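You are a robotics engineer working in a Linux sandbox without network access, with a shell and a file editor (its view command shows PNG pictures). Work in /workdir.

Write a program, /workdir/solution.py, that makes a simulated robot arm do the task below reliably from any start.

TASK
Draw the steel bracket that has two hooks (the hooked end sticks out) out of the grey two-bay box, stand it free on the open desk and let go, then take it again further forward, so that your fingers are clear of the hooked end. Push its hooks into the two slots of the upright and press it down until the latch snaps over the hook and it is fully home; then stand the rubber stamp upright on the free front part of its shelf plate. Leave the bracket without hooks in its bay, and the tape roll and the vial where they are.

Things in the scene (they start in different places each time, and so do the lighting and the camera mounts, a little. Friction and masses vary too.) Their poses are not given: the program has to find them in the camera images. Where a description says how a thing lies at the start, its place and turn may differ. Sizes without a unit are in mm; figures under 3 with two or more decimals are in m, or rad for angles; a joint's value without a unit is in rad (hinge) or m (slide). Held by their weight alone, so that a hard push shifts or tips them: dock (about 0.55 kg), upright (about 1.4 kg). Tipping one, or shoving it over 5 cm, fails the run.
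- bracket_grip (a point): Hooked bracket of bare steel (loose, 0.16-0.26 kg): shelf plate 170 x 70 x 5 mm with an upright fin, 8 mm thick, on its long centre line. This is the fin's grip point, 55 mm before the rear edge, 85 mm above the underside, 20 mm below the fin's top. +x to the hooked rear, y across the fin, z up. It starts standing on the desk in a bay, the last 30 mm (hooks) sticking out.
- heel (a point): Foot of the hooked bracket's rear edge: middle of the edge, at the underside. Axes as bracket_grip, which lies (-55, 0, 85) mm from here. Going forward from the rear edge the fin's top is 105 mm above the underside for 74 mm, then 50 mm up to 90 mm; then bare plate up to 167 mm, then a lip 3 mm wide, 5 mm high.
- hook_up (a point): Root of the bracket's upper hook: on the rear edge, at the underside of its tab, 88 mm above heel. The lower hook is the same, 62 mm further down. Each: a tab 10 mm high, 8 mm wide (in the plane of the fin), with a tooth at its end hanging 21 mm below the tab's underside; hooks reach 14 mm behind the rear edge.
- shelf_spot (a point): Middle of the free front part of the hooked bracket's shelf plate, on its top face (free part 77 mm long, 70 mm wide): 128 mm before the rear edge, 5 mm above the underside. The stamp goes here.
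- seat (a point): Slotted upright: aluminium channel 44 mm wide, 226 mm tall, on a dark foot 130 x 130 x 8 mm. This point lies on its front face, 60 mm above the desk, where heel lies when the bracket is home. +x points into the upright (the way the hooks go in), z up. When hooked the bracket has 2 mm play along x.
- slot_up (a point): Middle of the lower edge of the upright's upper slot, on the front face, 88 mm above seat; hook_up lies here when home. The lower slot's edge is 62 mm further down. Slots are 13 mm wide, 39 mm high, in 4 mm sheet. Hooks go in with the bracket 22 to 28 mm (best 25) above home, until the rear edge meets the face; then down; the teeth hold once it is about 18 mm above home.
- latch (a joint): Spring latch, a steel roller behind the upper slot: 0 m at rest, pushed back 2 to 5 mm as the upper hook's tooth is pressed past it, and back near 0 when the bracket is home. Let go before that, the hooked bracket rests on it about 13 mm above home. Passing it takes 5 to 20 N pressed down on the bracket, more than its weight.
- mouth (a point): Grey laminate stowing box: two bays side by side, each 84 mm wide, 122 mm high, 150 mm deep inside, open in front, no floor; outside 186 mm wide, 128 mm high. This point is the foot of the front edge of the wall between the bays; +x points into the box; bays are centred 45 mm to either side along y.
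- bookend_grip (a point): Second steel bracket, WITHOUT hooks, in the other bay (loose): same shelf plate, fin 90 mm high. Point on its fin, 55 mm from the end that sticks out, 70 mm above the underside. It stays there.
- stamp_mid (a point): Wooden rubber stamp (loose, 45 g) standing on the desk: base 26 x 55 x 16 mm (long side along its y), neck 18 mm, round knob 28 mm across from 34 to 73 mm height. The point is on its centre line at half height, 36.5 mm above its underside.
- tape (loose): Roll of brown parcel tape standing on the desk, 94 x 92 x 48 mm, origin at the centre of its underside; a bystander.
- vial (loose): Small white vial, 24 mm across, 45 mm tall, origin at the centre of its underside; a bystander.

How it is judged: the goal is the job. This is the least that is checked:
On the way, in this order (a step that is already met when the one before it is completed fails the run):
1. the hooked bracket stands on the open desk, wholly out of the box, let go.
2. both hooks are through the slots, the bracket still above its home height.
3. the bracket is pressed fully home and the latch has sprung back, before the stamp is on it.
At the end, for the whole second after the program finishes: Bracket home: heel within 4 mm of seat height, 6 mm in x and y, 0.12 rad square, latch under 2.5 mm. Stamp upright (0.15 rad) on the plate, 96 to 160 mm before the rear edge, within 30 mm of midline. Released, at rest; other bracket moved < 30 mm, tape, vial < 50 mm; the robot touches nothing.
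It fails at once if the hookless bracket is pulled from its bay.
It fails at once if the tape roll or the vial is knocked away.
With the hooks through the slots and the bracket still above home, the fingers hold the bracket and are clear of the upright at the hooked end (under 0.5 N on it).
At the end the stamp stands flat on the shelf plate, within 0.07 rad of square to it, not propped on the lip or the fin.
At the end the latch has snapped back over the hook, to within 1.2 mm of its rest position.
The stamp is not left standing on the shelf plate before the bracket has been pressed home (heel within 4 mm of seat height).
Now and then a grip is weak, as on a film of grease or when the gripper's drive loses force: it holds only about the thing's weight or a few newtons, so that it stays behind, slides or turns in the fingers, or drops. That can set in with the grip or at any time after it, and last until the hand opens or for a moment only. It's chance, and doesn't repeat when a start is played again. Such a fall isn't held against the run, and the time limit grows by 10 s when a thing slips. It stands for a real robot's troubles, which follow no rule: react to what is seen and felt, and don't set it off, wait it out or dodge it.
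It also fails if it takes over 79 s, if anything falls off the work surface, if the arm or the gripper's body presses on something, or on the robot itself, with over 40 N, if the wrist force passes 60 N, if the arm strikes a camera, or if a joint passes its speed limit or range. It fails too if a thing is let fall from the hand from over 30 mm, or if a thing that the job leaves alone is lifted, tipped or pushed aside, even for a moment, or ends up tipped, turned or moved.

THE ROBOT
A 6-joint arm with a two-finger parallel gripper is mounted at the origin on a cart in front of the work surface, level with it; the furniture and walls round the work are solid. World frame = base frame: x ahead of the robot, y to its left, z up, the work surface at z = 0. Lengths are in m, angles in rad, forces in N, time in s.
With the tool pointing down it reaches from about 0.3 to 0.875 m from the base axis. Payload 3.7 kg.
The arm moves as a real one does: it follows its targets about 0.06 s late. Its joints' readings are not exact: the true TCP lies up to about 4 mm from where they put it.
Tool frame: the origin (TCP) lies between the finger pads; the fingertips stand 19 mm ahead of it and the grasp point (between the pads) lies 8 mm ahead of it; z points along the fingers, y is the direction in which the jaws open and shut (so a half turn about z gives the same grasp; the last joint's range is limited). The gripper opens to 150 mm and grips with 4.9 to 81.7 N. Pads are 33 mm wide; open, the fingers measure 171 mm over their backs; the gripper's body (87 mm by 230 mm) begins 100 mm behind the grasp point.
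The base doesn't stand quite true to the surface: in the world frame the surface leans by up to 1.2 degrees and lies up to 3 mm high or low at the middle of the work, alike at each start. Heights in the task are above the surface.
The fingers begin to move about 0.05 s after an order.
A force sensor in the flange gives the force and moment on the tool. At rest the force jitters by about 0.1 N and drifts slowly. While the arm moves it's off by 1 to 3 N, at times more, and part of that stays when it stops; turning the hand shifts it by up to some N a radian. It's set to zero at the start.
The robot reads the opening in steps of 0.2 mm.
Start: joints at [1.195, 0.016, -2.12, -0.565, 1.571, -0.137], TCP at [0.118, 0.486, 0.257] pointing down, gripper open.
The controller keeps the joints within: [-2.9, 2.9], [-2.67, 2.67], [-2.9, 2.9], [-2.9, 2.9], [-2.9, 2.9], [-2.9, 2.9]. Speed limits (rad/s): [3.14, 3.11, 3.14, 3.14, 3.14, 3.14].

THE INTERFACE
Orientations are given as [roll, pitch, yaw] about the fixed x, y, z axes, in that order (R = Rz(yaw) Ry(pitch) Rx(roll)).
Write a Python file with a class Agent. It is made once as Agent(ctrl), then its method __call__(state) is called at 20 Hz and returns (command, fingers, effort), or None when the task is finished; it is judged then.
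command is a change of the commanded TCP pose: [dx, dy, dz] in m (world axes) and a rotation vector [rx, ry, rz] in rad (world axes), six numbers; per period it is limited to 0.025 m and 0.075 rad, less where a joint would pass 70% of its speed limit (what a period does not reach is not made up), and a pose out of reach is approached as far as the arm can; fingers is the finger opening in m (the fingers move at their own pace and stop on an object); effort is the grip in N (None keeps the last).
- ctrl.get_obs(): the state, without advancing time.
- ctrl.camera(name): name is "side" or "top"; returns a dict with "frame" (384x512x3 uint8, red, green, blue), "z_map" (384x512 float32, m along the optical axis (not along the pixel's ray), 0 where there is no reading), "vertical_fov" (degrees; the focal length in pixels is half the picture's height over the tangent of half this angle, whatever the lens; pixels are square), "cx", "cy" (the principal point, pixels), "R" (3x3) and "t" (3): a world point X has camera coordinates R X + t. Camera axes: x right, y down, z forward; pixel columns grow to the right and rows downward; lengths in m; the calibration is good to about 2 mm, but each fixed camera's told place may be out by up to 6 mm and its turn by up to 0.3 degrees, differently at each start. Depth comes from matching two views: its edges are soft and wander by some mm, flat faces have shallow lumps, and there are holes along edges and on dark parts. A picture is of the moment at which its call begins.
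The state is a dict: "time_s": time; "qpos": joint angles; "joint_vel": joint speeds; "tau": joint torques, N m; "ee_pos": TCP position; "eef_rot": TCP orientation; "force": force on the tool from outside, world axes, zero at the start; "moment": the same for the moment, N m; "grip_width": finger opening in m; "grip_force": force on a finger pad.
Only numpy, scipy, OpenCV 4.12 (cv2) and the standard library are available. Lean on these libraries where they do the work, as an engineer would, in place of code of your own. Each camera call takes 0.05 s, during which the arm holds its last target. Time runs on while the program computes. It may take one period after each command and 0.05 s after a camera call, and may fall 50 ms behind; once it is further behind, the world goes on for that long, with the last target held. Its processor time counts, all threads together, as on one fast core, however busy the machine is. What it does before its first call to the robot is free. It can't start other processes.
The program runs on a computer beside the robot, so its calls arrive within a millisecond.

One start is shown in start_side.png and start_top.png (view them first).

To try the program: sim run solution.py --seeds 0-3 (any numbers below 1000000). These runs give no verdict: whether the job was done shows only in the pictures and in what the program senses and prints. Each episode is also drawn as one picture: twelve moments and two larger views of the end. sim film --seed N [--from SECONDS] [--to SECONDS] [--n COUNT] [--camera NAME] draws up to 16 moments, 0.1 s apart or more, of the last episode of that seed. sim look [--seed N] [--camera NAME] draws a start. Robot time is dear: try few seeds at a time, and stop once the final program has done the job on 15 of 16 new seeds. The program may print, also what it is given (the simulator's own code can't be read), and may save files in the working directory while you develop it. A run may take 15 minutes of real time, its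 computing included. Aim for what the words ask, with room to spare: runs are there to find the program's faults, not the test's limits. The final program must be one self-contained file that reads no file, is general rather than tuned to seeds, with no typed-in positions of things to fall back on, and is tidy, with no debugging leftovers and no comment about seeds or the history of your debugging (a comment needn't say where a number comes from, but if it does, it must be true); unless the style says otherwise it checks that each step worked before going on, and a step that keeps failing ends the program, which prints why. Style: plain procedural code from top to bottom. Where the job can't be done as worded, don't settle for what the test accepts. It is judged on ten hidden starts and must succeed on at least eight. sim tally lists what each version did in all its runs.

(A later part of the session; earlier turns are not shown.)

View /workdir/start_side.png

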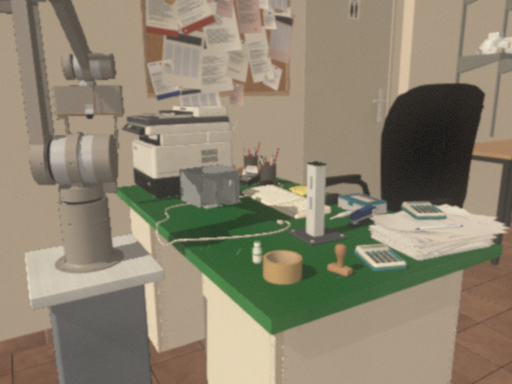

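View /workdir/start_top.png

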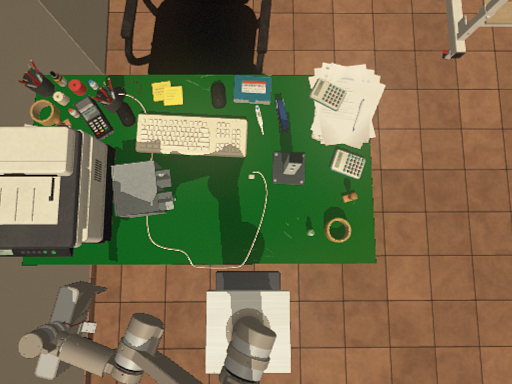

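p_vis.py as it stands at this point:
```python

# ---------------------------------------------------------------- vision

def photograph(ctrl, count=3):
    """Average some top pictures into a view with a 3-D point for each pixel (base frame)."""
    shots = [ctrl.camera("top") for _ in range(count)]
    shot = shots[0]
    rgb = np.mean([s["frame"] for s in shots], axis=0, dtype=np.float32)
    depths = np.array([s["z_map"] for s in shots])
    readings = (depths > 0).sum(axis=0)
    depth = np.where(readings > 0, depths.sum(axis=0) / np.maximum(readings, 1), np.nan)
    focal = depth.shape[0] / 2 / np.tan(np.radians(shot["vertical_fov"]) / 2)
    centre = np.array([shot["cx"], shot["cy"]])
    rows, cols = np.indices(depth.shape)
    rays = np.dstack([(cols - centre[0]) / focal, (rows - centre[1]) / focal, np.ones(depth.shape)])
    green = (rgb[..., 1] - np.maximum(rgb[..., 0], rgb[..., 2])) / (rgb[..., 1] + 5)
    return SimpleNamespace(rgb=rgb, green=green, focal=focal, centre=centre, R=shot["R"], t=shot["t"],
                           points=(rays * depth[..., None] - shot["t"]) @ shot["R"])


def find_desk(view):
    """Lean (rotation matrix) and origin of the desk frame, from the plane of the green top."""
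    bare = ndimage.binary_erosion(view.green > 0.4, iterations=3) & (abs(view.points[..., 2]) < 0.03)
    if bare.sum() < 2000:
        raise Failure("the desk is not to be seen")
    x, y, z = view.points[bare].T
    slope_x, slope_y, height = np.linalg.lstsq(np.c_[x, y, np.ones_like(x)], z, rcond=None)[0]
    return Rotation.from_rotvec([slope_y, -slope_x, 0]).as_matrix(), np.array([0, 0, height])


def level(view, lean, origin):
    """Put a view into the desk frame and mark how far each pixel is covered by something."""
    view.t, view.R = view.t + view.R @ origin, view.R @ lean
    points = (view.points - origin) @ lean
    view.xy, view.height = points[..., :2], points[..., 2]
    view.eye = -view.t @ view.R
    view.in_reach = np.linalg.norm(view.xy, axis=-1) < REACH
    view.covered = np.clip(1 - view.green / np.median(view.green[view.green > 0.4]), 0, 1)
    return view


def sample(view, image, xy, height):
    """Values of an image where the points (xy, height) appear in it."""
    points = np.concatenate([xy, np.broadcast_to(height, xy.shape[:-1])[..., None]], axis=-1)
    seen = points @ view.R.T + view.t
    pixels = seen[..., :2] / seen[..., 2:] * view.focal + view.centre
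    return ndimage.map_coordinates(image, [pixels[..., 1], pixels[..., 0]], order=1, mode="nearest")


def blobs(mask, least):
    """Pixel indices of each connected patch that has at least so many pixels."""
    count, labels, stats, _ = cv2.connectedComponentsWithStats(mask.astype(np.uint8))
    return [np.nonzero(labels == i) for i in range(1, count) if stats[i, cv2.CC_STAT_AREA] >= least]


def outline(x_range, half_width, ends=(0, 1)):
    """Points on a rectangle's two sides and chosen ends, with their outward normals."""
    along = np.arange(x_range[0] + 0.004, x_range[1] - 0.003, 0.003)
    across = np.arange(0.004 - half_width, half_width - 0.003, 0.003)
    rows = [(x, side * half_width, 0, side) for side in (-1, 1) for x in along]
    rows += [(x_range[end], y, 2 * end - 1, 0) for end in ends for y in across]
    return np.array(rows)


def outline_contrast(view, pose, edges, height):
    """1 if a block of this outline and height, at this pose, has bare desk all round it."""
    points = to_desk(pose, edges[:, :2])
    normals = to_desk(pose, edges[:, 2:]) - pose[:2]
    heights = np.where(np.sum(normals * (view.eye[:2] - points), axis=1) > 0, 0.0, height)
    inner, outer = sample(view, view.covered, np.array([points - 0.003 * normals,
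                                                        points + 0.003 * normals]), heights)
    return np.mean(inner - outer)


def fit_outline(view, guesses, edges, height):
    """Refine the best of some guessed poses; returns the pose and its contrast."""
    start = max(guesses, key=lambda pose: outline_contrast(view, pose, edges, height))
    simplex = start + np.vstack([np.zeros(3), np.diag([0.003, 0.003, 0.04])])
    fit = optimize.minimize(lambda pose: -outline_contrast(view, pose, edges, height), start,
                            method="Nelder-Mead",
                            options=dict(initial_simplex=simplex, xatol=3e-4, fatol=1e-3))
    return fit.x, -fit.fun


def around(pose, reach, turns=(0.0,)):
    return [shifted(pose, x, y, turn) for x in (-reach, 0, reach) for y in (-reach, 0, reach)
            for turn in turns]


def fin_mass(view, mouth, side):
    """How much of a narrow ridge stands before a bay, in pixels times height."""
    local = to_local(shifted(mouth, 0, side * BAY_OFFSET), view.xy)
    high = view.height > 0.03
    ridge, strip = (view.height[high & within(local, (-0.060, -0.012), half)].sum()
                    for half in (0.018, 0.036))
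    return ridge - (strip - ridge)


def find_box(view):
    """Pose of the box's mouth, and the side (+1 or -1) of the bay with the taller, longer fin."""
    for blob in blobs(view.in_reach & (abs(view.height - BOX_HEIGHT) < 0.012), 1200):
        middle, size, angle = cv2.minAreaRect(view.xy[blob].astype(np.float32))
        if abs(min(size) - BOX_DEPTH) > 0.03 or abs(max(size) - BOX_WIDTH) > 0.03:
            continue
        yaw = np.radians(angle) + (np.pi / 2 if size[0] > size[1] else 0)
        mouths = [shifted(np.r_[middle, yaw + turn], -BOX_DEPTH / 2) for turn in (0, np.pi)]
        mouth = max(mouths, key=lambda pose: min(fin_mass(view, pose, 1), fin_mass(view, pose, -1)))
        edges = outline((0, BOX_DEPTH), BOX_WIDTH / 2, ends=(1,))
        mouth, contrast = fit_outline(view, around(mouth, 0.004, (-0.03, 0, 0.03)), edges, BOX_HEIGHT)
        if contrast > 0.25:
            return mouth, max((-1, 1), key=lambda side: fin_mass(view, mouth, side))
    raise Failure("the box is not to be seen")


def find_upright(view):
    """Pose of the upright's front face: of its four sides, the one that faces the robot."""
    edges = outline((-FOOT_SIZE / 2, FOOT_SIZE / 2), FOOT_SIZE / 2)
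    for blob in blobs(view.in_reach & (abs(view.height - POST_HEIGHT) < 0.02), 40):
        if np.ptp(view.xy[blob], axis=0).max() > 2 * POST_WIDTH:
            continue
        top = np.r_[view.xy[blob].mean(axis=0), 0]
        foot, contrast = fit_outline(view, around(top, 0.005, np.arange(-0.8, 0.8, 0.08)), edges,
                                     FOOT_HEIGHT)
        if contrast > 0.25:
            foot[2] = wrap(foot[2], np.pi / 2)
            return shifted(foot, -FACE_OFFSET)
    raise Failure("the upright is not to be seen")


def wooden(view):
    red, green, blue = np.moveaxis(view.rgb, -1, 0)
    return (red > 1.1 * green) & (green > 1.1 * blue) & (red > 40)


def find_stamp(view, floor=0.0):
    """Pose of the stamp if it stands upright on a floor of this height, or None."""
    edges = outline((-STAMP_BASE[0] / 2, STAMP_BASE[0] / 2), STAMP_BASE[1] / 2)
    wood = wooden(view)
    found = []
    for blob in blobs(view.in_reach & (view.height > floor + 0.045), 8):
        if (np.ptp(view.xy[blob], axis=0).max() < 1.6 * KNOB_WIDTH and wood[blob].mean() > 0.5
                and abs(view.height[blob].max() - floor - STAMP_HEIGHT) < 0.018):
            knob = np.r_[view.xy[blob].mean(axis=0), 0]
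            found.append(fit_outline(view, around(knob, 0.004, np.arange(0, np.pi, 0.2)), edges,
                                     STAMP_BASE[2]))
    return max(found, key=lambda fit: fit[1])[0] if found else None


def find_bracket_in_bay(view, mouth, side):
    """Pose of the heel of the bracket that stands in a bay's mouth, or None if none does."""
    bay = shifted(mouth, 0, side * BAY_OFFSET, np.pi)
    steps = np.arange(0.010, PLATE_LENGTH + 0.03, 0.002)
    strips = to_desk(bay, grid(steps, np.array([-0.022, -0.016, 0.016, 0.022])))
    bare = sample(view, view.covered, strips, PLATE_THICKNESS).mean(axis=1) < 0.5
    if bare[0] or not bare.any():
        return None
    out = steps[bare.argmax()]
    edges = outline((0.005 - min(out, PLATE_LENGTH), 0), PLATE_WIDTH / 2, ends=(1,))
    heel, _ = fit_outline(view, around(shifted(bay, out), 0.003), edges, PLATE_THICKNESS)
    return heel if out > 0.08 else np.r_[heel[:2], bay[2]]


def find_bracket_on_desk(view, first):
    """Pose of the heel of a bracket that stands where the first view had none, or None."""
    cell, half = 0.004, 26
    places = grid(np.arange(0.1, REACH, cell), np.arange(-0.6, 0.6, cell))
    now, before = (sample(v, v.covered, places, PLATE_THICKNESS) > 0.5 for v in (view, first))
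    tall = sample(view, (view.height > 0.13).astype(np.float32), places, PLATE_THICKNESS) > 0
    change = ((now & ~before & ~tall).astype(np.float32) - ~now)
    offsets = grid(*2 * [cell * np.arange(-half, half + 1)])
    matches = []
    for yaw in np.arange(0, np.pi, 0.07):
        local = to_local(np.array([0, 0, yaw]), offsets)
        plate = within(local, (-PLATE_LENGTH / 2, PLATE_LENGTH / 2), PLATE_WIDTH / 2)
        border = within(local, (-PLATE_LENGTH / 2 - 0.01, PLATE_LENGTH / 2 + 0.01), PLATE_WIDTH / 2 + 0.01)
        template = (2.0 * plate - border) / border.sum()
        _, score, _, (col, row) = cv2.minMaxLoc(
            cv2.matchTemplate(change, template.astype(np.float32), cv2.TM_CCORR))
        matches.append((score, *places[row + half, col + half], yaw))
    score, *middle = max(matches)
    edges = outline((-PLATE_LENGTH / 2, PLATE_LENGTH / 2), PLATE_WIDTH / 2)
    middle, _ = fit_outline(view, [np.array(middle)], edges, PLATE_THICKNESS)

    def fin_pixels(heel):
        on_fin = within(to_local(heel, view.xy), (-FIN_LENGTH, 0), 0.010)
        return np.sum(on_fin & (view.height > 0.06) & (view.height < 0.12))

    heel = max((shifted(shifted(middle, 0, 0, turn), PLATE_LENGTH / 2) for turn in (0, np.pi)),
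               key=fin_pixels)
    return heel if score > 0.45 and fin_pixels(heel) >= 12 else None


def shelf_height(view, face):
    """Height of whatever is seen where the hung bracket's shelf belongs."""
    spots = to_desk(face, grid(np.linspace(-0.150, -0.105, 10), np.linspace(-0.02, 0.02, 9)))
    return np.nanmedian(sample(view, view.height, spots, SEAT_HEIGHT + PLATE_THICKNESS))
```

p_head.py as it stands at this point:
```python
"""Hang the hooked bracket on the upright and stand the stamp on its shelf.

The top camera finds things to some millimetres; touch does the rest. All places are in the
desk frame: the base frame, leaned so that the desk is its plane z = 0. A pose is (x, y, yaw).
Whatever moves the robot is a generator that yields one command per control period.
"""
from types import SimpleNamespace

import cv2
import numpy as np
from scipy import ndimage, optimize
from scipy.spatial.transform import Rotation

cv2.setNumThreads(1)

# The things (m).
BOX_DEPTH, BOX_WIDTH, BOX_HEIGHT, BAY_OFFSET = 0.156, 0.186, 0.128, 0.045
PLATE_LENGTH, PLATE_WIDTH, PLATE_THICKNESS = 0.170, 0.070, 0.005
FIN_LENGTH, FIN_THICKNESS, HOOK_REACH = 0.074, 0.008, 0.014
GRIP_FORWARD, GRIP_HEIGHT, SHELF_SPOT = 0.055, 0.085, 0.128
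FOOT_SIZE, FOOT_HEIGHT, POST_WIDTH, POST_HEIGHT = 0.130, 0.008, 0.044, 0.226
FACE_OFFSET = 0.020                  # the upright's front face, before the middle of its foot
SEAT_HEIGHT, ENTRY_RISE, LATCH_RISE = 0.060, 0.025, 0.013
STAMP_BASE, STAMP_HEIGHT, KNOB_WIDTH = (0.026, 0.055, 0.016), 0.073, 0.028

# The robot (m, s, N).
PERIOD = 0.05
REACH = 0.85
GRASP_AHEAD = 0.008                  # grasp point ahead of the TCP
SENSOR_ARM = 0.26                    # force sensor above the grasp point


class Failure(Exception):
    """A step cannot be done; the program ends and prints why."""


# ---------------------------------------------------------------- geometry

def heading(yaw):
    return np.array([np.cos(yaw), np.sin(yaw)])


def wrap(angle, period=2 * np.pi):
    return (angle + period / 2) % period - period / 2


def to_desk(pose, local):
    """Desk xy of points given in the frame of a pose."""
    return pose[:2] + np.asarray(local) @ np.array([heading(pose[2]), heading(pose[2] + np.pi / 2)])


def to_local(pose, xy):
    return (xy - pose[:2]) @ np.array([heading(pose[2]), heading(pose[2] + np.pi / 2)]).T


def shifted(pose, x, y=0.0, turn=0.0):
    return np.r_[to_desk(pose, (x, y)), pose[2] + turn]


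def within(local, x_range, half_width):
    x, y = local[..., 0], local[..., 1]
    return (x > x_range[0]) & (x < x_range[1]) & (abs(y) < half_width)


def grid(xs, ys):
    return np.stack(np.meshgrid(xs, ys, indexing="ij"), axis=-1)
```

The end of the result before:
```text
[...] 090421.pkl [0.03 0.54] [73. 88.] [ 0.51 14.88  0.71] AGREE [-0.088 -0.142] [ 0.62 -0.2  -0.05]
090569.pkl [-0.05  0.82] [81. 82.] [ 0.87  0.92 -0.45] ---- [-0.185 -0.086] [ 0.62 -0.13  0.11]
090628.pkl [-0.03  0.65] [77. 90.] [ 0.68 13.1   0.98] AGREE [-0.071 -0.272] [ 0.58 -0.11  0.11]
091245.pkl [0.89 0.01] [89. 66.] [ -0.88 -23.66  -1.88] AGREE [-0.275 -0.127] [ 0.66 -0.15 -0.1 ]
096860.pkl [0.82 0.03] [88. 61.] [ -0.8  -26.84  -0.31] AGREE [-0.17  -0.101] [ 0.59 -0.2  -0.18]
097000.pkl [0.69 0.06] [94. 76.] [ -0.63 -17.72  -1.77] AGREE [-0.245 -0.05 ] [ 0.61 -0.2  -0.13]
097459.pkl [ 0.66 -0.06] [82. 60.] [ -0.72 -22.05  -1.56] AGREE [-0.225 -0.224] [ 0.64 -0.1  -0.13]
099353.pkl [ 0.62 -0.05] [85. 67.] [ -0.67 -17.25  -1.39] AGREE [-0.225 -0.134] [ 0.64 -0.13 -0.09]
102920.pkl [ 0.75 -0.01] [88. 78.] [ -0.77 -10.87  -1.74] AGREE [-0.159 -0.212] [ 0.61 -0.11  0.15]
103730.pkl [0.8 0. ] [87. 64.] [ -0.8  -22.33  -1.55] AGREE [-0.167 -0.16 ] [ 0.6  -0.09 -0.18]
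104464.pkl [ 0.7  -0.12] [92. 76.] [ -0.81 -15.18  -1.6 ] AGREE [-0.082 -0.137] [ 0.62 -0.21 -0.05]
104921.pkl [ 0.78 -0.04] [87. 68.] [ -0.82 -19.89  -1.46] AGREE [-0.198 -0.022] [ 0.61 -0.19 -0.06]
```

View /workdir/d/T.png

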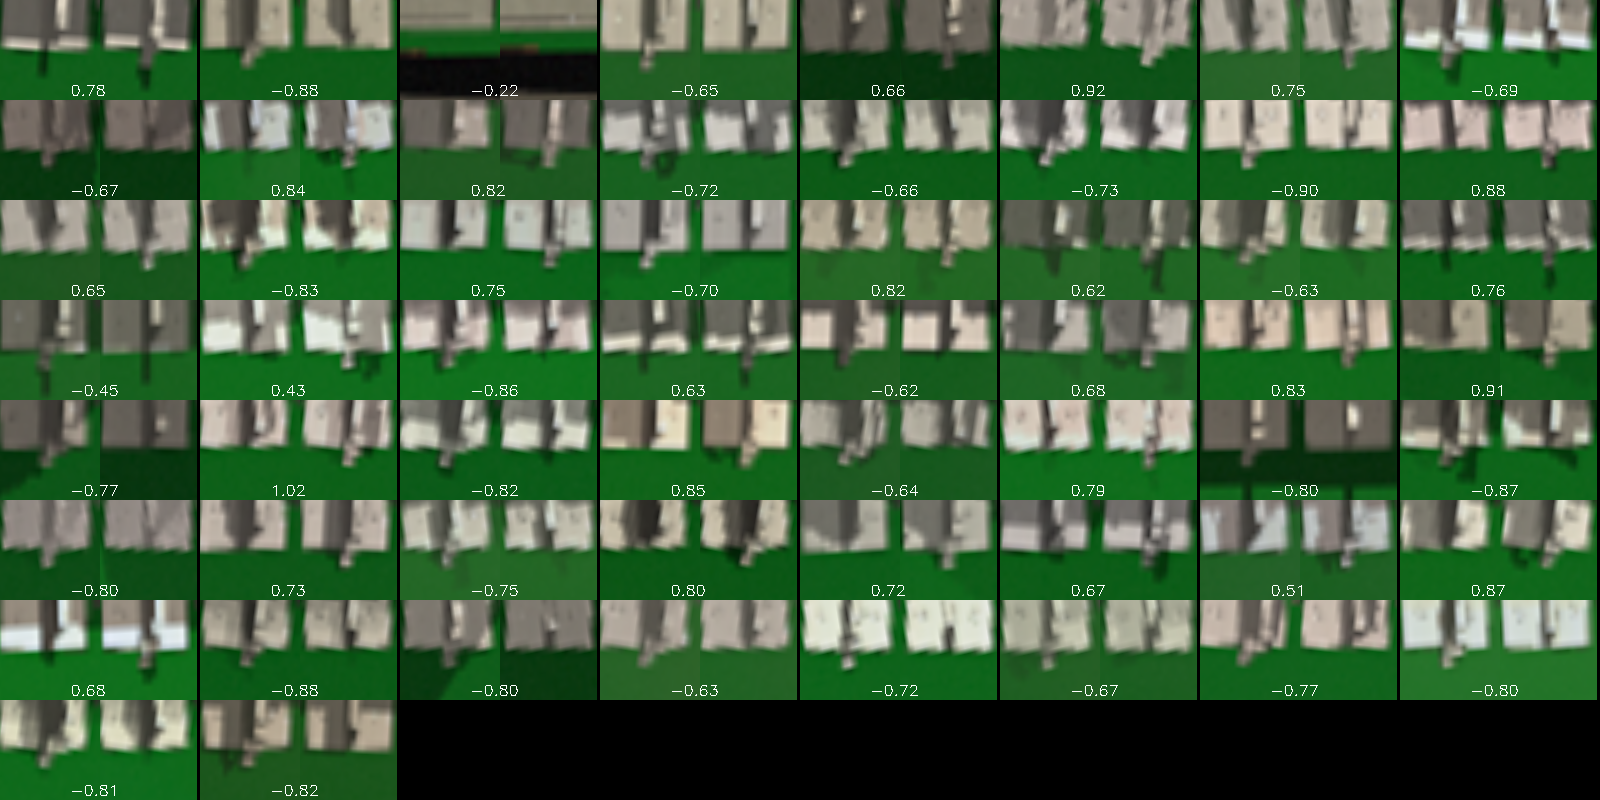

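```bash
cd /workdir; python3 - <<'E'
s=open('p_vis.py').read()
a=s.index('def fin_mass');b=s.index('def find_upright')
s=s[:a]+'''def fin_pixels(view, pose, x_range):
    """Count of the pixels that show something of a fin's height along a pose's x axis."""
    return np.sum(within(to_local(pose, view.xy), x_range, 0.012)
                  & (view.height > 0.05) & (view.height < 0.115))


def find_box(view):
    """Pose of the box's mouth: the side where fins stick out towards open desk."""
    def openness(mouth):
        ahead = to_desk(mouth, grid(np.linspace(-0.12, -0.06, 8), np.linspace(-0.08, 0.08, 12)))
        fins = min(fin_pixels(view, shifted(mouth, 0, y), (-0.045, -0.012)) for y in (-BAY_OFFSET, BAY_OFFSET))
        return fins * (1 - sample(view, view.covered, ahead, 0.0).mean())

    for blob in blobs(view.in_reach & (abs(view.height - BOX_HEIGHT) < 0.012), 1200):
        middle, size, angle = cv2.minAreaRect(view.xy[blob].astype(np.float32))
        if abs(min(size) - BOX_DEPTH) > 0.03 or abs(max(size) - BOX_WIDTH) > 0.03:
            continue
        yaw = np.radians(angle) + (np.pi / 2 if size[0] > size[1] else 0)
        mouth = max((shifted(np.r_[middle, yaw + turn], -BOX_DEPTH / 2) for turn in (0, np.pi)), key=openness)
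        edges = outline((0, BOX_DEPTH), BOX_WIDTH / 2, ends=(1,))
        mouth, contrast = fit_outline(view, around(mouth, 0.004, (-0.03, 0, 0.03)), edges, BOX_HEIGHT)
        if contrast > 0.25:
            return mouth
    raise Failure("the box is not to be seen")


def find_hooked_bay(view, mouth):
    """Pose, pointing outwards, of the bay whose bracket shows a hook behind its rear edge."""
    def hook_contrast(bay):
        heel = find_bracket_in_bay(view, bay)
        if heel is None:
            return 0.0
        behind = to_desk(heel, grid(np.linspace(0.005, 0.012, 4), [-0.016, -0.002, 0, 0.002, 0.016]))
        covered = sample(view, view.covered, behind, 0.03).mean(axis=0)
        return covered[1:-1].mean() - covered[[0, -1]].mean()

    plain, hooked = sorted((shifted(mouth, 0, y, np.pi) for y in (-BAY_OFFSET, BAY_OFFSET)), key=hook_contrast)
    if hook_contrast(hooked) - hook_contrast(plain) < 0.15:
        raise Failure("cannot tell which bracket has the hooks")
    return hooked


'''+s[b:]
s=s.replace("def find_bracket_in_bay(view, mouth, side):","def find_bracket_in_bay(view, bay):").replace("    bay = shifted(mouth, 0, side * BAY_OFFSET, np.pi)\n","")
a=s.index("\n    def fin_pixels(heel)");b=s.index("def shelf_height")
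s=s[:a]+'''    heel = max((shifted(shifted(middle, 0, 0, turn), PLATE_LENGTH / 2) for turn in (0, np.pi)),
               key=lambda end: fin_pixels(view, end, (-FIN_LENGTH, 0)))
    return heel if score > 0.45 and fin_pixels(view, heel, (-FIN_LENGTH, 0)) >= 12 else None


'''+s[b:]
s=s.replace('''def find_stamp(view, floor=0.0):
    """Pose of the stamp if it stands upright on a floor of this height, or None."""''','''def find_stamp(view):
    """Pose of the stamp if it stands upright on the desk, or None."""''').replace("floor + 0.045","0.045").replace(" - floor - "," - ")
s+='''
def stamp_on_shelf(view, face):
    """Whether a wooden knob is seen at its proper height over the shelf."""
    near = within(to_local(shifted(face, -SHELF_SPOT), view.xy), (-0.03, 0.03), 0.03)
    knob = near & wooden(view) & (view.height > SEAT_HEIGHT + PLATE_THICKNESS + 0.045)
    return knob.sum() >= 8


def gap(view, pose, x_range, half_width, above, ignore):
    """Distance from a rectangle to the nearest thing higher than `above`, not counting the stamp."""
    things = view.xy[view.in_reach & (view.height > above) & (view.height < POST_HEIGHT + 0.015)]
    things = things[np.linalg.norm(things - ignore[:2], axis=1) > 0.032]
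    return rectangle_distance(to_local(pose, things), x_range, half_width).min()

'''
open('p_vis.py','w').write(s)
s=open('p_head.py').read()
s=s.replace('''def grid(''','''def rectangle_distance(local, x_range, half_width):
    x, y = local[..., 0], local[..., 1]
    return np.hypot(x - np.clip(x, *x_range), np.maximum(abs(y) - half_width, 0))


def grid(''')
s=s.replace('''SENSOR_ARM = 0.26                    # force sensor above the grasp point
''','''SENSOR_ARM = 0.26                    # force sensor above the grasp point
FAST, CARRY, NEAR, CREEP = 0.42, 0.25, 0.08, 0.008
TURN_SPEED = 1.3
FIRM_GRIP, LIGHT_GRIP = 70.0, 10.0
OPENING = 0.046
PRESS_FORCE = 26.0
SAFE_HEIGHT = 0.20                   # of the grasp point: the fingers clear all but the upright
PARK = np.array([0.28, 0.27, 0.27, 0.0])   # x, y, z, yaw: the arm is out of the camera's way
DOWN = np.array([0.0, 0.0, -1.0])
ATTEMPTS = 4
''')
s=s.replace('''

# ---------------------------------------------------------------- geometry''','''

class Slip(Exception):
    """The thing in the hand is lost or no longer lies as it was gripped."""


# ---------------------------------------------------------------- geometry''')
open('p_head.py','w').write(s)
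E
cat > p_mot.py <<'E'

# ---------------------------------------------------------------- moving and feeling

def hand(bot):
    """Measured place of the grasp point."""
    return (bot.state["ee_pos"] - bot.origin) @ bot.lean + GRASP_AHEAD * DOWN


def push(bot):
    """Force on the fingers. Its level part is taken from the moment, which is far less noisy."""
    moment = bot.state["moment"]
    return np.array([moment[1] / -SENSOR_ARM, moment[0] / SENSOR_ARM, bot.state["force"][2]])


def step(bot, target=None):
    """Command the hand to (x, y, z, yaw), pointing straight at the desk, for one period."""
    if target is not None:
        bot.target = np.array(target, dtype=float)
    place = bot.origin + bot.lean @ (bot.target[:3] - GRASP_AHEAD * DOWN)
    turn = Rotation.from_matrix(bot.lean) * Rotation.from_euler("xyz", [np.pi, 0, bot.target[3]])
    command = np.r_[place - bot.place, (turn * bot.turn.inv()).as_rotvec()]
    bot.place, bot.turn = place, turn
    yield command, bot.opening, bot.effort
    if bot.held_width and bot.state["grip_width"] < 0.6 * bot.held_width:
        bot.held_width = None
        raise Slip("the fingers closed on nothing")


def wait(bot, periods):
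    for _ in range(periods):
        yield from step(bot)


def travel(bot, *legs):
    """Go through (target, speed) legs without stopping, with rounded corners."""
    path = [bot.target]
    for target, speed in legs:
        start = path[-1]
        duration = max(np.linalg.norm(target[:3] - start[:3]) / speed, abs(target[3] - start[3]) / TURN_SPEED)
        path.extend(np.linspace(start, target, int(duration / PERIOD) + 2)[1:])
    padded = np.pad(path, ((2, 3), (0, 0)), mode="edge")
    for target in ndimage.uniform_filter1d(padded, 6, axis=0, mode="nearest")[1:]:
        yield from step(bot, target)


def settle(bot, tolerance=0.0004):
    """Wait for the arm to stop, and make up what it has fallen short of its commands."""
    yield from wait(bot, 3)
    for _ in range(20):
        error = bot.lean @ (bot.target[:3] - hand(bot))
        twist = (bot.turn * Rotation.from_euler("xyz", bot.state["eef_rot"]).inv()).as_rotvec()
        if abs(bot.state["joint_vel"]).max() < 0.02:
            if np.linalg.norm(error) < tolerance and np.linalg.norm(twist) < 0.003:
                return
            bot.place = bot.place - 0.4 * error
            bot.turn = Rotation.from_rotvec(-0.4 * twist) * bot.turn
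        yield from step(bot)


def at(pose, height):
    """Hand target above a pose."""
    return np.r_[pose[:2], height, pose[2]]


def moved(target, forward=0.0, left=0.0, up=0.0):
    """A hand target shifted along its own heading, across it and upwards."""
    return at(shifted(target[[0, 1, 3]], forward, left), target[2] + up)


def feel(bot, goal, force, speed=CREEP):
    """Creep towards a goal until something pushes back; returns where (as a target), or None."""
    start = bot.target
    distance = np.linalg.norm(goal[:3] - start[:3])
    direction = (goal[:3] - start[:3]) / distance
    count = int(distance / speed / PERIOD) + 1
    readings = [push(bot)]
    for i in range(1, count + 3):
        yield from step(bot, start + (goal - start) * min(i / count, 1))
        if (np.median(readings[-12:], axis=0) - push(bot)) @ direction > force:
            touch = np.r_[hand(bot), start[3]]
            yield from step(bot, touch - np.r_[0.0004 * direction, 0])
            return touch
        readings.append(push(bot))
    return None


def close_on(bot, width, effort):
    """Close the fingers and check that they hold something of this width."""
    bot.opening, bot.effort = 0.0, effort
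    for _ in range(16):
        yield from step(bot)
        if bot.state["grip_force"] > 0.8 * effort:
            break
    yield from wait(bot, 1)
    if abs(bot.state["grip_width"] - width) > 0.3 * width:
        raise Slip(f"gripped {1000 * bot.state['grip_width']:.0f} mm, not {1000 * width:.0f} mm")
    bot.held_width = width


def let_go(bot):
    bot.held_width, bot.opening = None, OPENING
    for _ in range(15):
        yield from step(bot)
        if bot.state["grip_width"] > OPENING - 0.008:
            return
    raise Failure("the fingers do not open")


def look(bot, height=SAFE_HEIGHT):
    """Open the hand, rise to a height, park, and take a new view."""
    yield from let_go(bot)
    above = np.r_[bot.target[:2], max(height, bot.target[2]), bot.target[3]]
    yield from travel(bot, (above, CARRY), (PARK, FAST))
    bot.view = level(photograph(bot.ctrl), *bot.seen_desk)


def reached(bot, pose):
    """A pose seen by the camera, as the arm's own readings put it, with a yaw the wrist can take."""
    bearing = np.arctan2(pose[1], pose[0])
    return np.r_[pose[:2] + bot.camera_error, bearing + wrap(pose[2] - bearing)]


def note(bot, text):
    print(f"{bot.state['time_s']:5.1f} s  {text}")


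# ---------------------------------------------------------------- the bracket

def grip_fin(bot):
    """Close slowly round the fin, centre the hand on it when one pad touches, and grip it."""
    bot.effort, rest = LIGHT_GRIP, push(bot)
    left = heading(bot.target[3] + np.pi / 2)
    for bot.opening in np.arange(0.034, FIN_THICKNESS, -0.002):
        yield from step(bot)
        side = (push(bot) - rest)[:2] @ left
        if abs(side) > 0.25:
            bot.opening = bot.state["grip_width"]
            offset = np.sign(side) * (bot.opening - FIN_THICKNESS) / 2
            bot.camera_error = bot.camera_error + offset * left
            yield from travel(bot, (moved(bot.target, left=offset), NEAR))
            break
    yield from close_on(bot, FIN_THICKNESS, FIRM_GRIP)


def set_bracket_down(bot, height):
    """Lower the bracket to the desk. The grip is light, so that it yields if the bracket hangs low."""
    bot.effort = LIGHT_GRIP
    yield from feel(bot, np.r_[bot.target[:2], height - 0.003, bot.target[3]], 2.5, 0.012)
    yield from let_go(bot)


def draw_from_bay(bot, bay, heel):
    """Take the fin by the end that sticks out, pull the bracket straight out and stand it there."""
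    out = to_local(bay, heel[:2])[0]
    forward = np.clip(out - 0.028, 0.0, 0.04)
    grip = at(reached(bot, shifted(heel, -forward)), GRIP_HEIGHT - 0.003)
    clear = moved(grip, 0.010)
    yield from travel(bot, (PARK * [1, 1, 1, 0] + [0, 0, 0, bot.target[3] / 3], FAST),
                      (moved(clear, up=0.11), FAST), (clear, 0.15))
    yield from settle(bot, 0.001)
    if (yield from feel(bot, grip, 0.8, 0.02)) is not None:
        yield from travel(bot, (moved(bot.target, 0.003), NEAR))
    yield from wait(bot, 3)
    yield from grip_fin(bot)
    lifted = moved(bot.target, up=0.005)
    free = lifted + np.r_[(PLATE_LENGTH - out + 0.045) * heading(bay[2]), 0, 0]
    yield from travel(bot, (lifted, 0.02), (free, 0.13))
    yield from wait(bot, 3)
    yield from set_bracket_down(bot, grip[2])


def stand_bracket_free(bot, bay):
    """Draw the bracket until it is seen to stand on the desk, wholly out of the box."""
    heel = find_bracket_in_bay(bot.view, bay)
    for _ in range(ATTEMPTS):
        try:
            yield from draw_from_bay(bot, bay, heel)
        except Slip as slip:
            note(bot, f"drawing the bracket: {slip}")
        yield from look(bot)
        heel = find_bracket_in_bay(bot.view, bay)
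        if heel is None:
            return
    raise Failure("the bracket does not come out of the box")


def take_bracket(bot):
    """Find the bracket on the desk and grip its fin well forward of the hooks."""
    heel = find_bracket_on_desk(bot.view, bot.first_view)
    if heel is None:
        raise Failure("the bracket is not to be seen standing on the desk")
    grip = at(reached(bot, shifted(heel, -GRIP_FORWARD)), GRIP_HEIGHT)
    yield from travel(bot, (moved(grip, up=0.11), FAST), (grip, 0.15))
    yield from settle(bot)
    yield from grip_fin(bot)


def feel_for_slots(bot, face):
    """Carry the bracket to the upright and touch its front and its side with the hooks.

    Returns the hand target that has the hooks' tips in the mouths of the slots.
    """
    entry = at(reached(bot, shifted(face, -GRIP_FORWARD - HOOK_REACH)), GRIP_HEIGHT + SEAT_HEIGHT + ENTRY_RISE)
    side = np.sign(to_local(entry[[0, 1, 3]], bot.target[:2])[1])
    # Too high to enter the slots, and high enough to pass over the stamp.
    ready = moved(entry, -0.015, side * 0.010, 0.011)
    yield from travel(bot, (moved(bot.target, up=0.015), NEAR),
                      (moved(ready, -0.015, side * 0.10), CARRY), (ready, CARRY))
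    yield from settle(bot, 0.001)
    front = yield from feel(bot, moved(ready, 0.030), 0.7, 0.010)
    if front is None:
        raise Slip("the hooks did not meet the upright's front")
    beside = moved(front, 0.007, side * 0.028)
    yield from travel(bot, (moved(front, -0.005), 0.04), (moved(beside, -0.012), NEAR), (beside, 0.04))
    yield from settle(bot, 0.001)
    flank = yield from feel(bot, moved(beside, left=-side * 0.026), 0.7, 0.010)
    if flank is None:
        raise Slip("the hooks did not meet the upright's side")
    forward = to_local(entry[[0, 1, 3]], front[:2])[0]
    left = to_local(entry[[0, 1, 3]], flank[:2])[1] - side * (POST_WIDTH + FIN_THICKNESS) / 2
    bot.camera_error = bot.camera_error + left * heading(entry[3] + np.pi / 2)
    note(bot, f"DBG forward {forward*1e3:.1f} left {left*1e3:.1f} err {bot.camera_error*1e3}")
    entry = moved(entry, forward, left)
    yield from travel(bot, (moved(flank, -0.012, side * 0.003), 0.04), (moved(entry, -0.004), NEAR))
    return entry


def push_hooks_in(bot, entry):
    """Push the hooks through the slots until the rear edge meets the face."""
    for up in (0.0, 0.003, -0.003):
        start = moved(entry, -0.003, up=up)
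        yield from travel(bot, (start, 0.04))
        yield from settle(bot)
        touch = yield from feel(bot, moved(start, HOOK_REACH + 0.007), 1.2, 0.012)
        depth = np.inf if touch is None else to_local(entry[[0, 1, 3]], touch[:2])[0]
        note(bot, f"DBG depth {depth*1e3:.1f} up {up}")
        if abs(depth - HOOK_REACH) < 0.003:
            yield from travel(bot, (moved(touch, -0.0008), 0.04))
            return
        yield from travel(bot, (start, 0.04))
    raise Slip("the hooks do not go into the slots")


def press_down(bot, home):
    """Press until the bracket stands firm near its home height; False if the fingers slide instead."""
    rest, firm = bot.state["force"], 0
    for _ in range(160):
        force = bot.state["force"] - rest
        rise = hand(bot)[2] - home
        firm = firm + 1 if force[2] > 0.85 * PRESS_FORCE else 0
        if firm >= 4 or rise < -0.008:
            break
        limit = 0.020 if rise > LATCH_RISE + 0.004 else 0.010 if rise > 0.0045 else 0.005
        speed = np.clip(0.0006 * (PRESS_FORCE - force[2]), -0.01, limit)
        give = 0.0004 * (force[:2] - np.clip(force[:2], -3, 3))
        yield from step(bot, bot.target + PERIOD * np.r_[give, -speed, 0])
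    note(bot, f"DBG rise {rise*1e3:.1f} firm {firm} F {force}")
    yield from travel(bot, (moved(bot.target, up=0.0005), NEAR))
    return firm >= 4 and rise < 0.005


def press_home(bot):
    """Press the hooked-in bracket past the latch, with a new grip whenever the fingers slide."""
    home = moved(bot.target, up=-ENTRY_RISE)
    for _ in range(ATTEMPTS):
        try:
            if (yield from press_down(bot, home[2])):
                return home
        except Slip as slip:
            note(bot, f"pressing: {slip}")
        yield from let_go(bot)
        yield from travel(bot, (moved(home, up=LATCH_RISE), NEAR))
        yield from settle(bot, 0.001)
        yield from close_on(bot, FIN_THICKNESS, FIRM_GRIP)
    raise Failure("the bracket cannot be pressed home")


def hang_bracket(bot, face):
    """Hook the bracket in and press it home; returns the pose of the shelf spot for the arm."""
    for _ in range(ATTEMPTS):
        stand = None
        try:
            yield from take_bracket(bot)
            stand = bot.target
            entry = yield from feel_for_slots(bot, face)
            yield from push_hooks_in(bot, entry)
            yield from press_home(bot)
        except Slip as slip:
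            note(bot, f"hanging the bracket: {slip}")
            raise Failure("slip")
        yield from look(bot)
        height = shelf_height(bot.view, face)
        note(bot, f"DBG shelf {height*1e3:.1f}")
        if abs(height - SEAT_HEIGHT - PLATE_THICKNESS) < 0.008:
            return
    raise Failure("the bracket cannot be hung")


# ---------------------------------------------------------------- the stamp

def take_stamp(bot, stamp):
    """Grip the knob, with the jaws square to the base and turned to keep clear of the neighbours."""
    def merit(turn):
        pose = shifted(stamp, 0, 0, turn)
        room = min(gap(bot.view, pose, (-0.017, 0.017), OPENING / 2 + 0.011, 0.025, stamp),
                   gap(bot.view, pose, (-0.075, 0.044), 0.115, 0.125, stamp))
        return min(room, 0.015) - 0.002 * abs(np.sin(turn)) - 0.001 * abs(wrap(pose[2]))

    turn = max(np.arange(4) * np.pi / 2, key=merit)
    grip = at(reached(bot, shifted(stamp, 0, 0, turn)), 0.047)
    yield from travel(bot, (moved(grip, up=0.16), FAST), (grip, 0.20))
    yield from settle(bot, 0.001)
    bot.effort = LIGHT_GRIP
    for bot.opening in np.arange(0.038, KNOB_WIDTH - 0.004, -0.002):
        yield from step(bot)
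    yield from close_on(bot, KNOB_WIDTH, 30.0)


def set_stamp_down(bot, target):
    """Lower the stamp until it stands, which must be at about the target's height, and let go."""
    bot.effort = 6.0
    yield from settle(bot, 0.001)
    touch = yield from feel(bot, moved(target, up=-0.006), 1.5)
    if touch is None:
        raise Slip("nothing was felt under the stamp")
    note(bot, f"DBG stamp touch {(touch[2]-target[2])*1e3:.1f}")
    yield from let_go(bot)


def shelf_distance(face, xy):
    return rectangle_distance(to_local(face, xy), (-PLATE_LENGTH, 0), PLATE_WIDTH / 2)


def clear_stamp_away(bot, face):
    """If the stamp stands where the shelf will be, or close by, move it to free desk nearby."""
    for _ in range(ATTEMPTS):
        stamp = find_stamp(bot.view)
        if stamp is None:
            raise Failure("the stamp is not to be seen standing on the desk")
        if shelf_distance(face, stamp[:2]) > 0.035:
            return

        def merit(shift):
            way = (stamp + np.r_[part * shift, 0] for part in (0.33, 0.67, 1))
            room = min(gap(bot.view, pose, (-0.017, 0.017), 0.034, 0.018, stamp) for pose in way)
            return min(room, 0.02) - 0.05 * np.linalg.norm(shift)

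        shifts = [reach * heading(angle) for reach in (0.035, 0.06, 0.09, 0.12) for angle in np.arange(0, 6.2, 0.4)]
        shift = max((s for s in shifts if shelf_distance(face, stamp[:2] + s) > 0.055
                     and np.linalg.norm(stamp[:2] + s) > 0.34), key=merit)
        try:
            yield from take_stamp(bot, stamp)
            target = bot.target + np.r_[shift, 0, 0]
            yield from travel(bot, (moved(bot.target, up=0.005), 0.03), (moved(target, up=0.005), 0.15))
            yield from set_stamp_down(bot, target)
        except Slip as slip:
            note(bot, f"moving the stamp aside: {slip}")
        yield from look(bot)
    raise Failure("the stamp cannot be moved out of the bracket's way")


def shelve_stamp(bot, face):
    """Stand the stamp on the free part of the shelf, and see that it stands there."""
    for _ in range(ATTEMPTS):
        stamp = find_stamp(bot.view)
        if stamp is None:
            raise Failure("the stamp is not to be seen standing on the desk")
        try:
            yield from take_stamp(bot, stamp)
            rise = SEAT_HEIGHT + PLATE_THICKNESS
            target = at(reached(bot, shifted(face, -SHELF_SPOT)), bot.target[2] + rise)
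            yield from travel(bot, (moved(bot.target, up=rise + 0.025), 0.2), (moved(target, up=0.025), CARRY),
                              (moved(target, up=0.005), NEAR))
            yield from set_stamp_down(bot, target)
        except Slip as slip:
            note(bot, f"carrying the stamp: {slip}")
        yield from look(bot)
        if stamp_on_shelf(bot.view, face):
            return
    raise Failure("the stamp cannot be put on the shelf")


# ---------------------------------------------------------------- the job

def job(bot):
    view = photograph(bot.ctrl)
    bot.seen_desk = find_desk(view)
    bot.view = bot.first_view = level(view, *bot.seen_desk)
    bay = find_hooked_bay(view, find_box(view))
    face = find_upright(view)

    # The camera's height is less certain than the desk's, which is within 3 mm of the base's.
    bot.lean, origin = bot.seen_desk
    middle = (origin + bot.lean @ np.r_[(bay[:2] + face[:2]) / 2, 0])[2]
    bot.origin = origin + (middle - np.clip(middle, -0.003, 0.003)) * DOWN
    bot.place, bot.turn = bot.state["ee_pos"], Rotation.from_euler("xyz", bot.state["eef_rot"])
    bot.target = np.r_[hand(bot), bot.state["eef_rot"][2]]

    yield from stand_bracket_free(bot, bay)
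    note(bot, "the bracket stands free on the desk")
    yield from clear_stamp_away(bot, face)
    yield from hang_bracket(bot, face)
    note(bot, "the bracket is home")
    yield from shelve_stamp(bot, face)
    note(bot, "the stamp stands on the shelf")


class Agent:
    def __init__(self, ctrl):
        self.bot = SimpleNamespace(ctrl=ctrl, opening=OPENING, effort=LIGHT_GRIP, held_width=None,
                                   camera_error=np.zeros(2))
        self.commands = job(self.bot)

    def __call__(self, state):
        self.bot.state = state
        try:
            return next(self.commands, None)
        except Failure as failure:
            note(self.bot, f"giving up: {failure}")
            return None
E
cat > p_dev.py <<'E'

import pickle, time, traceback
_Agent = Agent
class _Ctrl:
    def __init__(s, c): s.c=c; s.shots=[]
    def camera(s, n):
        r=s.c.camera(n); s.shots.append((n,r)); return r
class Agent(_Agent):
    def __init__(s, ctrl):
        s.cc=_Ctrl(ctrl); super().__init__(s.cc); s.log=[]
    def __call__(s, st):
        try: r=super().__call__(st)
        except Exception: traceback.print_exc(); print(traceback.format_exc()); r=None
        g=s.commands; names=[]
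        while g is not None and g.gi_frame is not None: names.append(g.gi_code.co_name); g=g.gi_yieldfrom
        b=s.bot
        if hasattr(b,'target'): s.log.append(('/'.join(names[2:-1]),b.target.copy(),hand(b),st,b.opening,b.effort))
        if r is None or st['time_s']>88:
            fn='/workdir/d/r_%d.pkl'%(time.time()*1e6); s.cc.camera('side'); s.cc.camera('top')
            pickle.dump((s.log,s.cc.shots),open(fn,'wb')); print(fn); r=None
        return r
E
cat > run.sh <<'E'
#!/bin/bash
cd /workdir
cat solution.py p_dev.py > dev.py
sim run dev.py --seeds $1 > d/out.txt 2>&1
python3 - <<'P'
import re,os
t=open('d/out.txt').read()
for blk in re.split(r'(?m)^(?=seed \d+: )',t):
    m=re.match(r'seed (\d+):',blk);f=re.search(r'/workdir/d/r_\d+.pkl',blk)
    if m and f: os.rename(f[0],f'd/r{m[1]}.pkl')
print(re.sub(r'.*/d/r_\d+.pkl\n','',t).replace('(forces smoothed over 0.04 s; joint_speed as a share of its limit)',''))
P
E
chmod +x run.sh
cat > lg.py <<'E'
import sys,pickle,numpy as np
np.set_printoptions(precision=1,suppress=True,linewidth=220,floatmode='fixed')
L,_=pickle.load(open(f'd/r{sys.argv[1]}.pkl','rb'))
if len(sys.argv)==2:
    p=None
    for n,t,h,s,o,e in L:
        if n!=p: print('%.2f'%s['time_s'],n,h*1e3,s['force'],'%.1f %.1f'%(s['grip_width']*1e3,s['grip_force']));p=n
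else:
    a,b=map(float,sys.argv[2:4]);k=int(sys.argv[4]) if len(sys.argv)>4 else 1
    for n,t,h,s,o,e in L[::k]:
        if a<=s['time_s']<=b: print('%.2f'%s['time_s'],n[-22:],h*1e3,(t[:3]-h)*1e3,'F',s['force'],'P %.2f %.2f'%(-s['moment'][1]/.26,s['moment'][0]/.26),'w %.1f/%.0f g %.1f'%(s['grip_width']*1e3,o*1e3,s['grip_force']))
E
cat p_head.py p_vis.py p_mot.py > solution.py
cat > tv3.py <<'E'
from solution import *
import solution,glob,pickle
class C:
    def __init__(s,L): s.L=list(L)
    def camera(s,n): return s.L.pop(0)
if __name__=='__main__':
  for fn in sorted(glob.glob('d/g*.pkl')):
    o=pickle.load(open(fn,'rb'))
    v=photograph(C(o['top']));level(v,*find_desk(v))
    m=find_box(v);b=find_hooked_bay(v,m);f=find_upright(v);st=find_stamp(v)
    print(fn[-8:-4],round(wrap(m[2]),2),round(to_local(m,b[:2])[1],3),round(shelf_distance(f,st[:2]),3),end=' | ')
  P=np.dstack([v.xy,v.height])
  for z in(.15,.2,.25,.3,.35):
    m=(P[...,2]>z)&(P[...,0]>.28)&(P[...,1]>.3)&(P[...,0]<.7);print(z,P[m].min(0) if m.any() else 0)
E
python3 tv3.py; ./run.sh 0; python3 lg.py 0
```

```text
d/g0 1.66 0.045 0.134 | d/g1 1.53 -0.045 0.156 | /g18 1.6 -0.045 0.069 | /g19 1.58 -0.045 0.274 | d/g2 1.4 0.045 0.231 | /g20 1.77 0.045 0.081 | /g21 1.41 0.045 0.236 | /g22 1.7 -0.045 0.188 | /g23 1.45 -0.045 0.057 | /g24 1.41 0.045 0.094 | /g25 1.69 0.045 0.018 | /g26 1.43 -0.045 0.123 | /g27 1.45 -0.045 0.215 | /g28 1.75 -0.045 0.078 | /g29 1.52 -0.045 0.173 | d/g3 1.44 0.045 0.122 | /g30 1.42 0.045 0.123 | /g31 1.44 -0.045 0.107 | /g32 1.64 0.045 0.144 | /g33 1.58 -0.045 0.029 | /g34 1.73 0.045 0.192 | /g35 1.73 0.045 0.185 | /g36 1.72 -0.045 0.008 | /g37 1.4 0.045 0.056 | /g38 1.57 -0.045 0.124 | /g39 1.47 0.045 0.148 | d/g4 1.44 -0.045 0.142 | /g40 1.5 0.045 0.078 | /g41 1.62 -0.045 0.149 | /g42 1.68 0.045 0.134 | /g43 1.48 0.045 0.133 | /g44 1.51 0.045 0.151 | /g45 1.6 -0.045 0.113 | /g46 1.68 0.045 0.068 | /g47 1.71 -0.045 0.182 | /g48 1.59 0.045 0.114 | /g49 1.77 -0.045 0.086 |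 d/g5 1.38 0.045 0.024 | /g50 1.59 -0.045 0.066 | /g51 1.66 -0.045 0.019 | /g52 1.38 -0.045 0.124 | /g53 1.65 0.045 0.245 | /g54 1.42 -0.045 0.189 | /g55 1.74 0.045 0.148 | /g56 1.51 0.045 0.128 | /g57 1.66 0.045 0.134 | 0421 1.5 0.045 0.107 | 0569 1.73 0.045 0.053 | 0628 1.52 0.045 0.237 | 1245 1.7 -0.045 0.139 | 6860 1.42 -0.045 0.066 | 7000 1.71 -0.045 0.076 | 7459 1.41 -0.045 0.197 | 9353 1.37 -0.045 0.113 | 2920 1.66 -0.045 0.177 | 3730 1.51 -0.045 0.125 | 4464 1.71 -0.045 0.102 | 4921 1.61 -0.045 0.028 | 0.15 [0.2808454  0.52104563 0.15003148]
0.2 [0.28200597 0.52104563 0.2001879 ]
0.25 [0.28767785 0.52104563 0.25029868]
0.3 [0.31289125 0.52277231 0.30010371]
0.35 [0.52912164 0.53859668 0.35005125]
seed 0: ran (40.23 s, 0.08 s of it while the program computed)
  peaks : {'wrist_N': 23.22, 'joint_speed': 0.49}
  printed:
     10.1 s  the bracket stands free on the desk
     19.5 s  DBG forward -6.6 left -1.8 err [-3.92892883 -2.05442596]
     22.7 s  DBG depth 14.6 up 0.0
     28.1 s  DBG rise -8.0 firm 4 F [-6.35126354  3.01109169 23.77808693]
     30.4 s  DBG shelf 60.6
     30.4 s  the bracket is home
     36.7 s  DBG stamp touch -2.2
     38.7 s  the stamp stands on the shelf
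seed 0 drawn, picture: /workdir/pics/film_60_0.png
1 run

0.00 draw_from_bay/travel [116.0 485.9 245.5] [0.0 0.0 0.0] 149.9 0.0
3.43 draw_from_bay/settle/wait [466.2 257.7  83.2] [ -0.9 -18.0  -0.1] 46.0 0.0
3.58 draw_from_bay/feel [466.5 258.2  82.2] [ -0.8 -18.0   0.5] 46.0 0.0
4.23 draw_from_bay/wait [465.5 269.1  82.5] [ -0.2 -18.3  -0.1] 46.0 0.0
4.38 draw_from_bay/grip_fin [465.5 269.1  82.5] [ -0.2 -18.5  -0.2] 46.0 0.0
5.03 draw_from_bay/grip_fin/close_on [465.4 269.0  82.4] [ -0.5 -18.4  -0.1] 13.2 0.1
5.13 draw_from_bay/grip_fin/close_on/wait [465.5 269.1  82.5] [  1.6 -15.3  -1.5] 7.8 69.9
5.18 draw_from_bay/travel [465.5 269.0  82.5] [ -0.4 -18.7   0.9] 7.8 70.0
7.18 draw_from_bay/wait [481.5  86.9  87.3] [ -0.8 -17.7  -2.0] 7.8 70.0
7.33 draw_from_bay/set_bracket_down/feel [481.6  85.9  87.3] [ -0.4 -17.5  -2.8] 7.8 70.0
7.88 draw_from_bay/set_bracket_down/let_go [482.0  86.4  82.3] [ -0.7 -18.3   3.5] 8.0 10.0
8.18 look/let_go [481.4  86.5  82.6] [ -0.2 -18.1   0.2] 42.3 0.0
8.23 look/travel [481.5  86.5  82.7] [ -0.2 -18.0   0.4] 44.7 0.0
10.13 take_bracket/travel [281.2 269.3 270.7] [ 7.8 -7.8 -1.1] 46.0 0.0
12.43 take_bracket/settle/wait [480.3 138.0  85.2] [ -0.8 -17.8  -0.4] 46.0 0.0
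12.58 take_bracket/settle [480.6 138.7  84.6] [ -0.1 -17.8   0.1] 46.0 0.0
12.63 take_bracket/grip_fin [480.8 139.0  85.1] [ -0.7 -17.9   0.4] 46.0 0.0
13.23 take_bracket/grip_fin/travel [480.6 139.6  85.6] [ -0.8 -18.2   0.4] 15.2 0.4
13.53 take_bracket/grip_fin/close_on [477.4 139.3  85.3] [ -0.5 -17.4  -0.3] 15.2 0.0
13.68 take_bracket/grip_fin/close_on/wait [476.8 139.3  85.4] [ -0.1 -17.8  -0.2] 7.8 70.0
13.73 feel_for_slots/travel [476.8 139.3  85.4] [ -0.3 -18.0  -0.3] 7.8 70.0
15.63 feel_for_slots/settle/wait [512.8 -95.6 182.7] [  7.9 -11.0  -2.5] 7.8 38.2
15.78 feel_for_slots/feel [512.6 -97.6 181.9] [ 7.8 -9.6 -2.5] 7.8 38.2
16.73 feel_for_slots/travel [521.0 -99.1 181.2] [ 5.6 -9.7 -2.4] 7.8 38.2
17.83 feel_for_slots/settle/wait [533.2 -72.7 181.8] [ 6.6 -9.6 -2.4] 7.8 38.2
17.98 feel_for_slots/feel [533.4 -72.8 181.8] [ 6.6 -9.8 -2.5] 7.8 38.2
19.53 feel_for_slots/travel [530.3 -87.0 181.8] [ 7.8 -7.9 -3.0] 7.8 38.2
20.53 push_hooks_in/travel [ 514.5 -109.7  170.4] [  7.7 -10.3  -2.4] 7.8 38.2
20.83 push_hooks_in/settle/wait [ 515.0 -110.4  170.3] [  7.2 -10.0  -1.7] 7.8 38.2
20.98 push_hooks_in/settle [ 515.6 -110.4  170.5] [  7.1 -10.2  -2.2] 7.8 38.2
21.13 push_hooks_in/feel [ 515.7 -110.3  170.2] [ 7.2 -9.8 -2.5] 7.8 38.2
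22.73 push_hooks_in/travel [ 533.1 -113.8  169.4] [ 5.3 -9.9 -2.1] 7.8 38.2
23.03 press_home/press_down [ 532.1 -113.4  169.0] [  7.0 -10.3  -2.2] 7.8 38.2
28.08 press_home/press_down/travel [ 534.0 -114.2  136.6] [ 0.6 -7.2 21.6] 7.8 70.0
28.38 look/let_go [ 534.0 -114.2  136.6] [ 0.2 -7.2 22.2] 7.8 70.0
28.68 look/travel [ 531.7 -113.6  133.8] [ 7.6 -9.9  0.0] 42.3 0.0
30.38 take_stamp/travel [281.5 267.7 270.2] [ 7.2 -6.7 -0.6] 46.0 0.0
32.93 take_stamp/settle/wait [ 364.8 -250.2   46.4] [  5.8 -14.3  -0.7] 46.0 0.0
33.08 take_stamp/settle [ 365.7 -250.7   45.8] [  6.1 -13.4   0.4] 46.0 0.0
33.18 take_stamp [ 366.5 -250.8   47.1] [  6.4 -13.3   0.5] 46.0 0.0
33.53 take_stamp/close_on [ 367.2 -250.3   47.5] [  6.0 -13.6  -0.1] 29.1 0.0
33.63 take_stamp/close_on/wait [ 367.3 -250.3   47.5] [  6.1 -13.0   0.6] 25.0 28.9
33.68 travel [ 367.3 -250.3   47.6] [  6.1 -13.1   0.7] 25.0 28.7
35.38 set_stamp_down/settle/wait [ 466.3 -100.3  116.7] [  7.6 -10.3  -0.5] 25.0 28.7
35.53 set_stamp_down/settle [ 466.5 -100.5  116.1] [  7.3 -10.8  -0.3] 26.0 6.0
35.63 set_stamp_down/feel [ 466.6 -100.5  116.4] [  7.4 -10.5  -0.6] 26.0 6.0
36.73 set_stamp_down/let_go [ 467.7 -100.6  109.6] [ 6.2 -9.3  2.7] 26.0 5.8
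36.93 look/let_go [ 467.7 -100.4  110.0] [ 7.3 -9.7 -0.0] 42.7 0.0
36.98 look/travel [ 467.7 -100.3  110.0] [ 7.5 -9.8  0.5] 44.9 0.0
38.68  [281.2 268.2 271.5] [ 7.7 -7.2  0.0] 46.0 0.0
```

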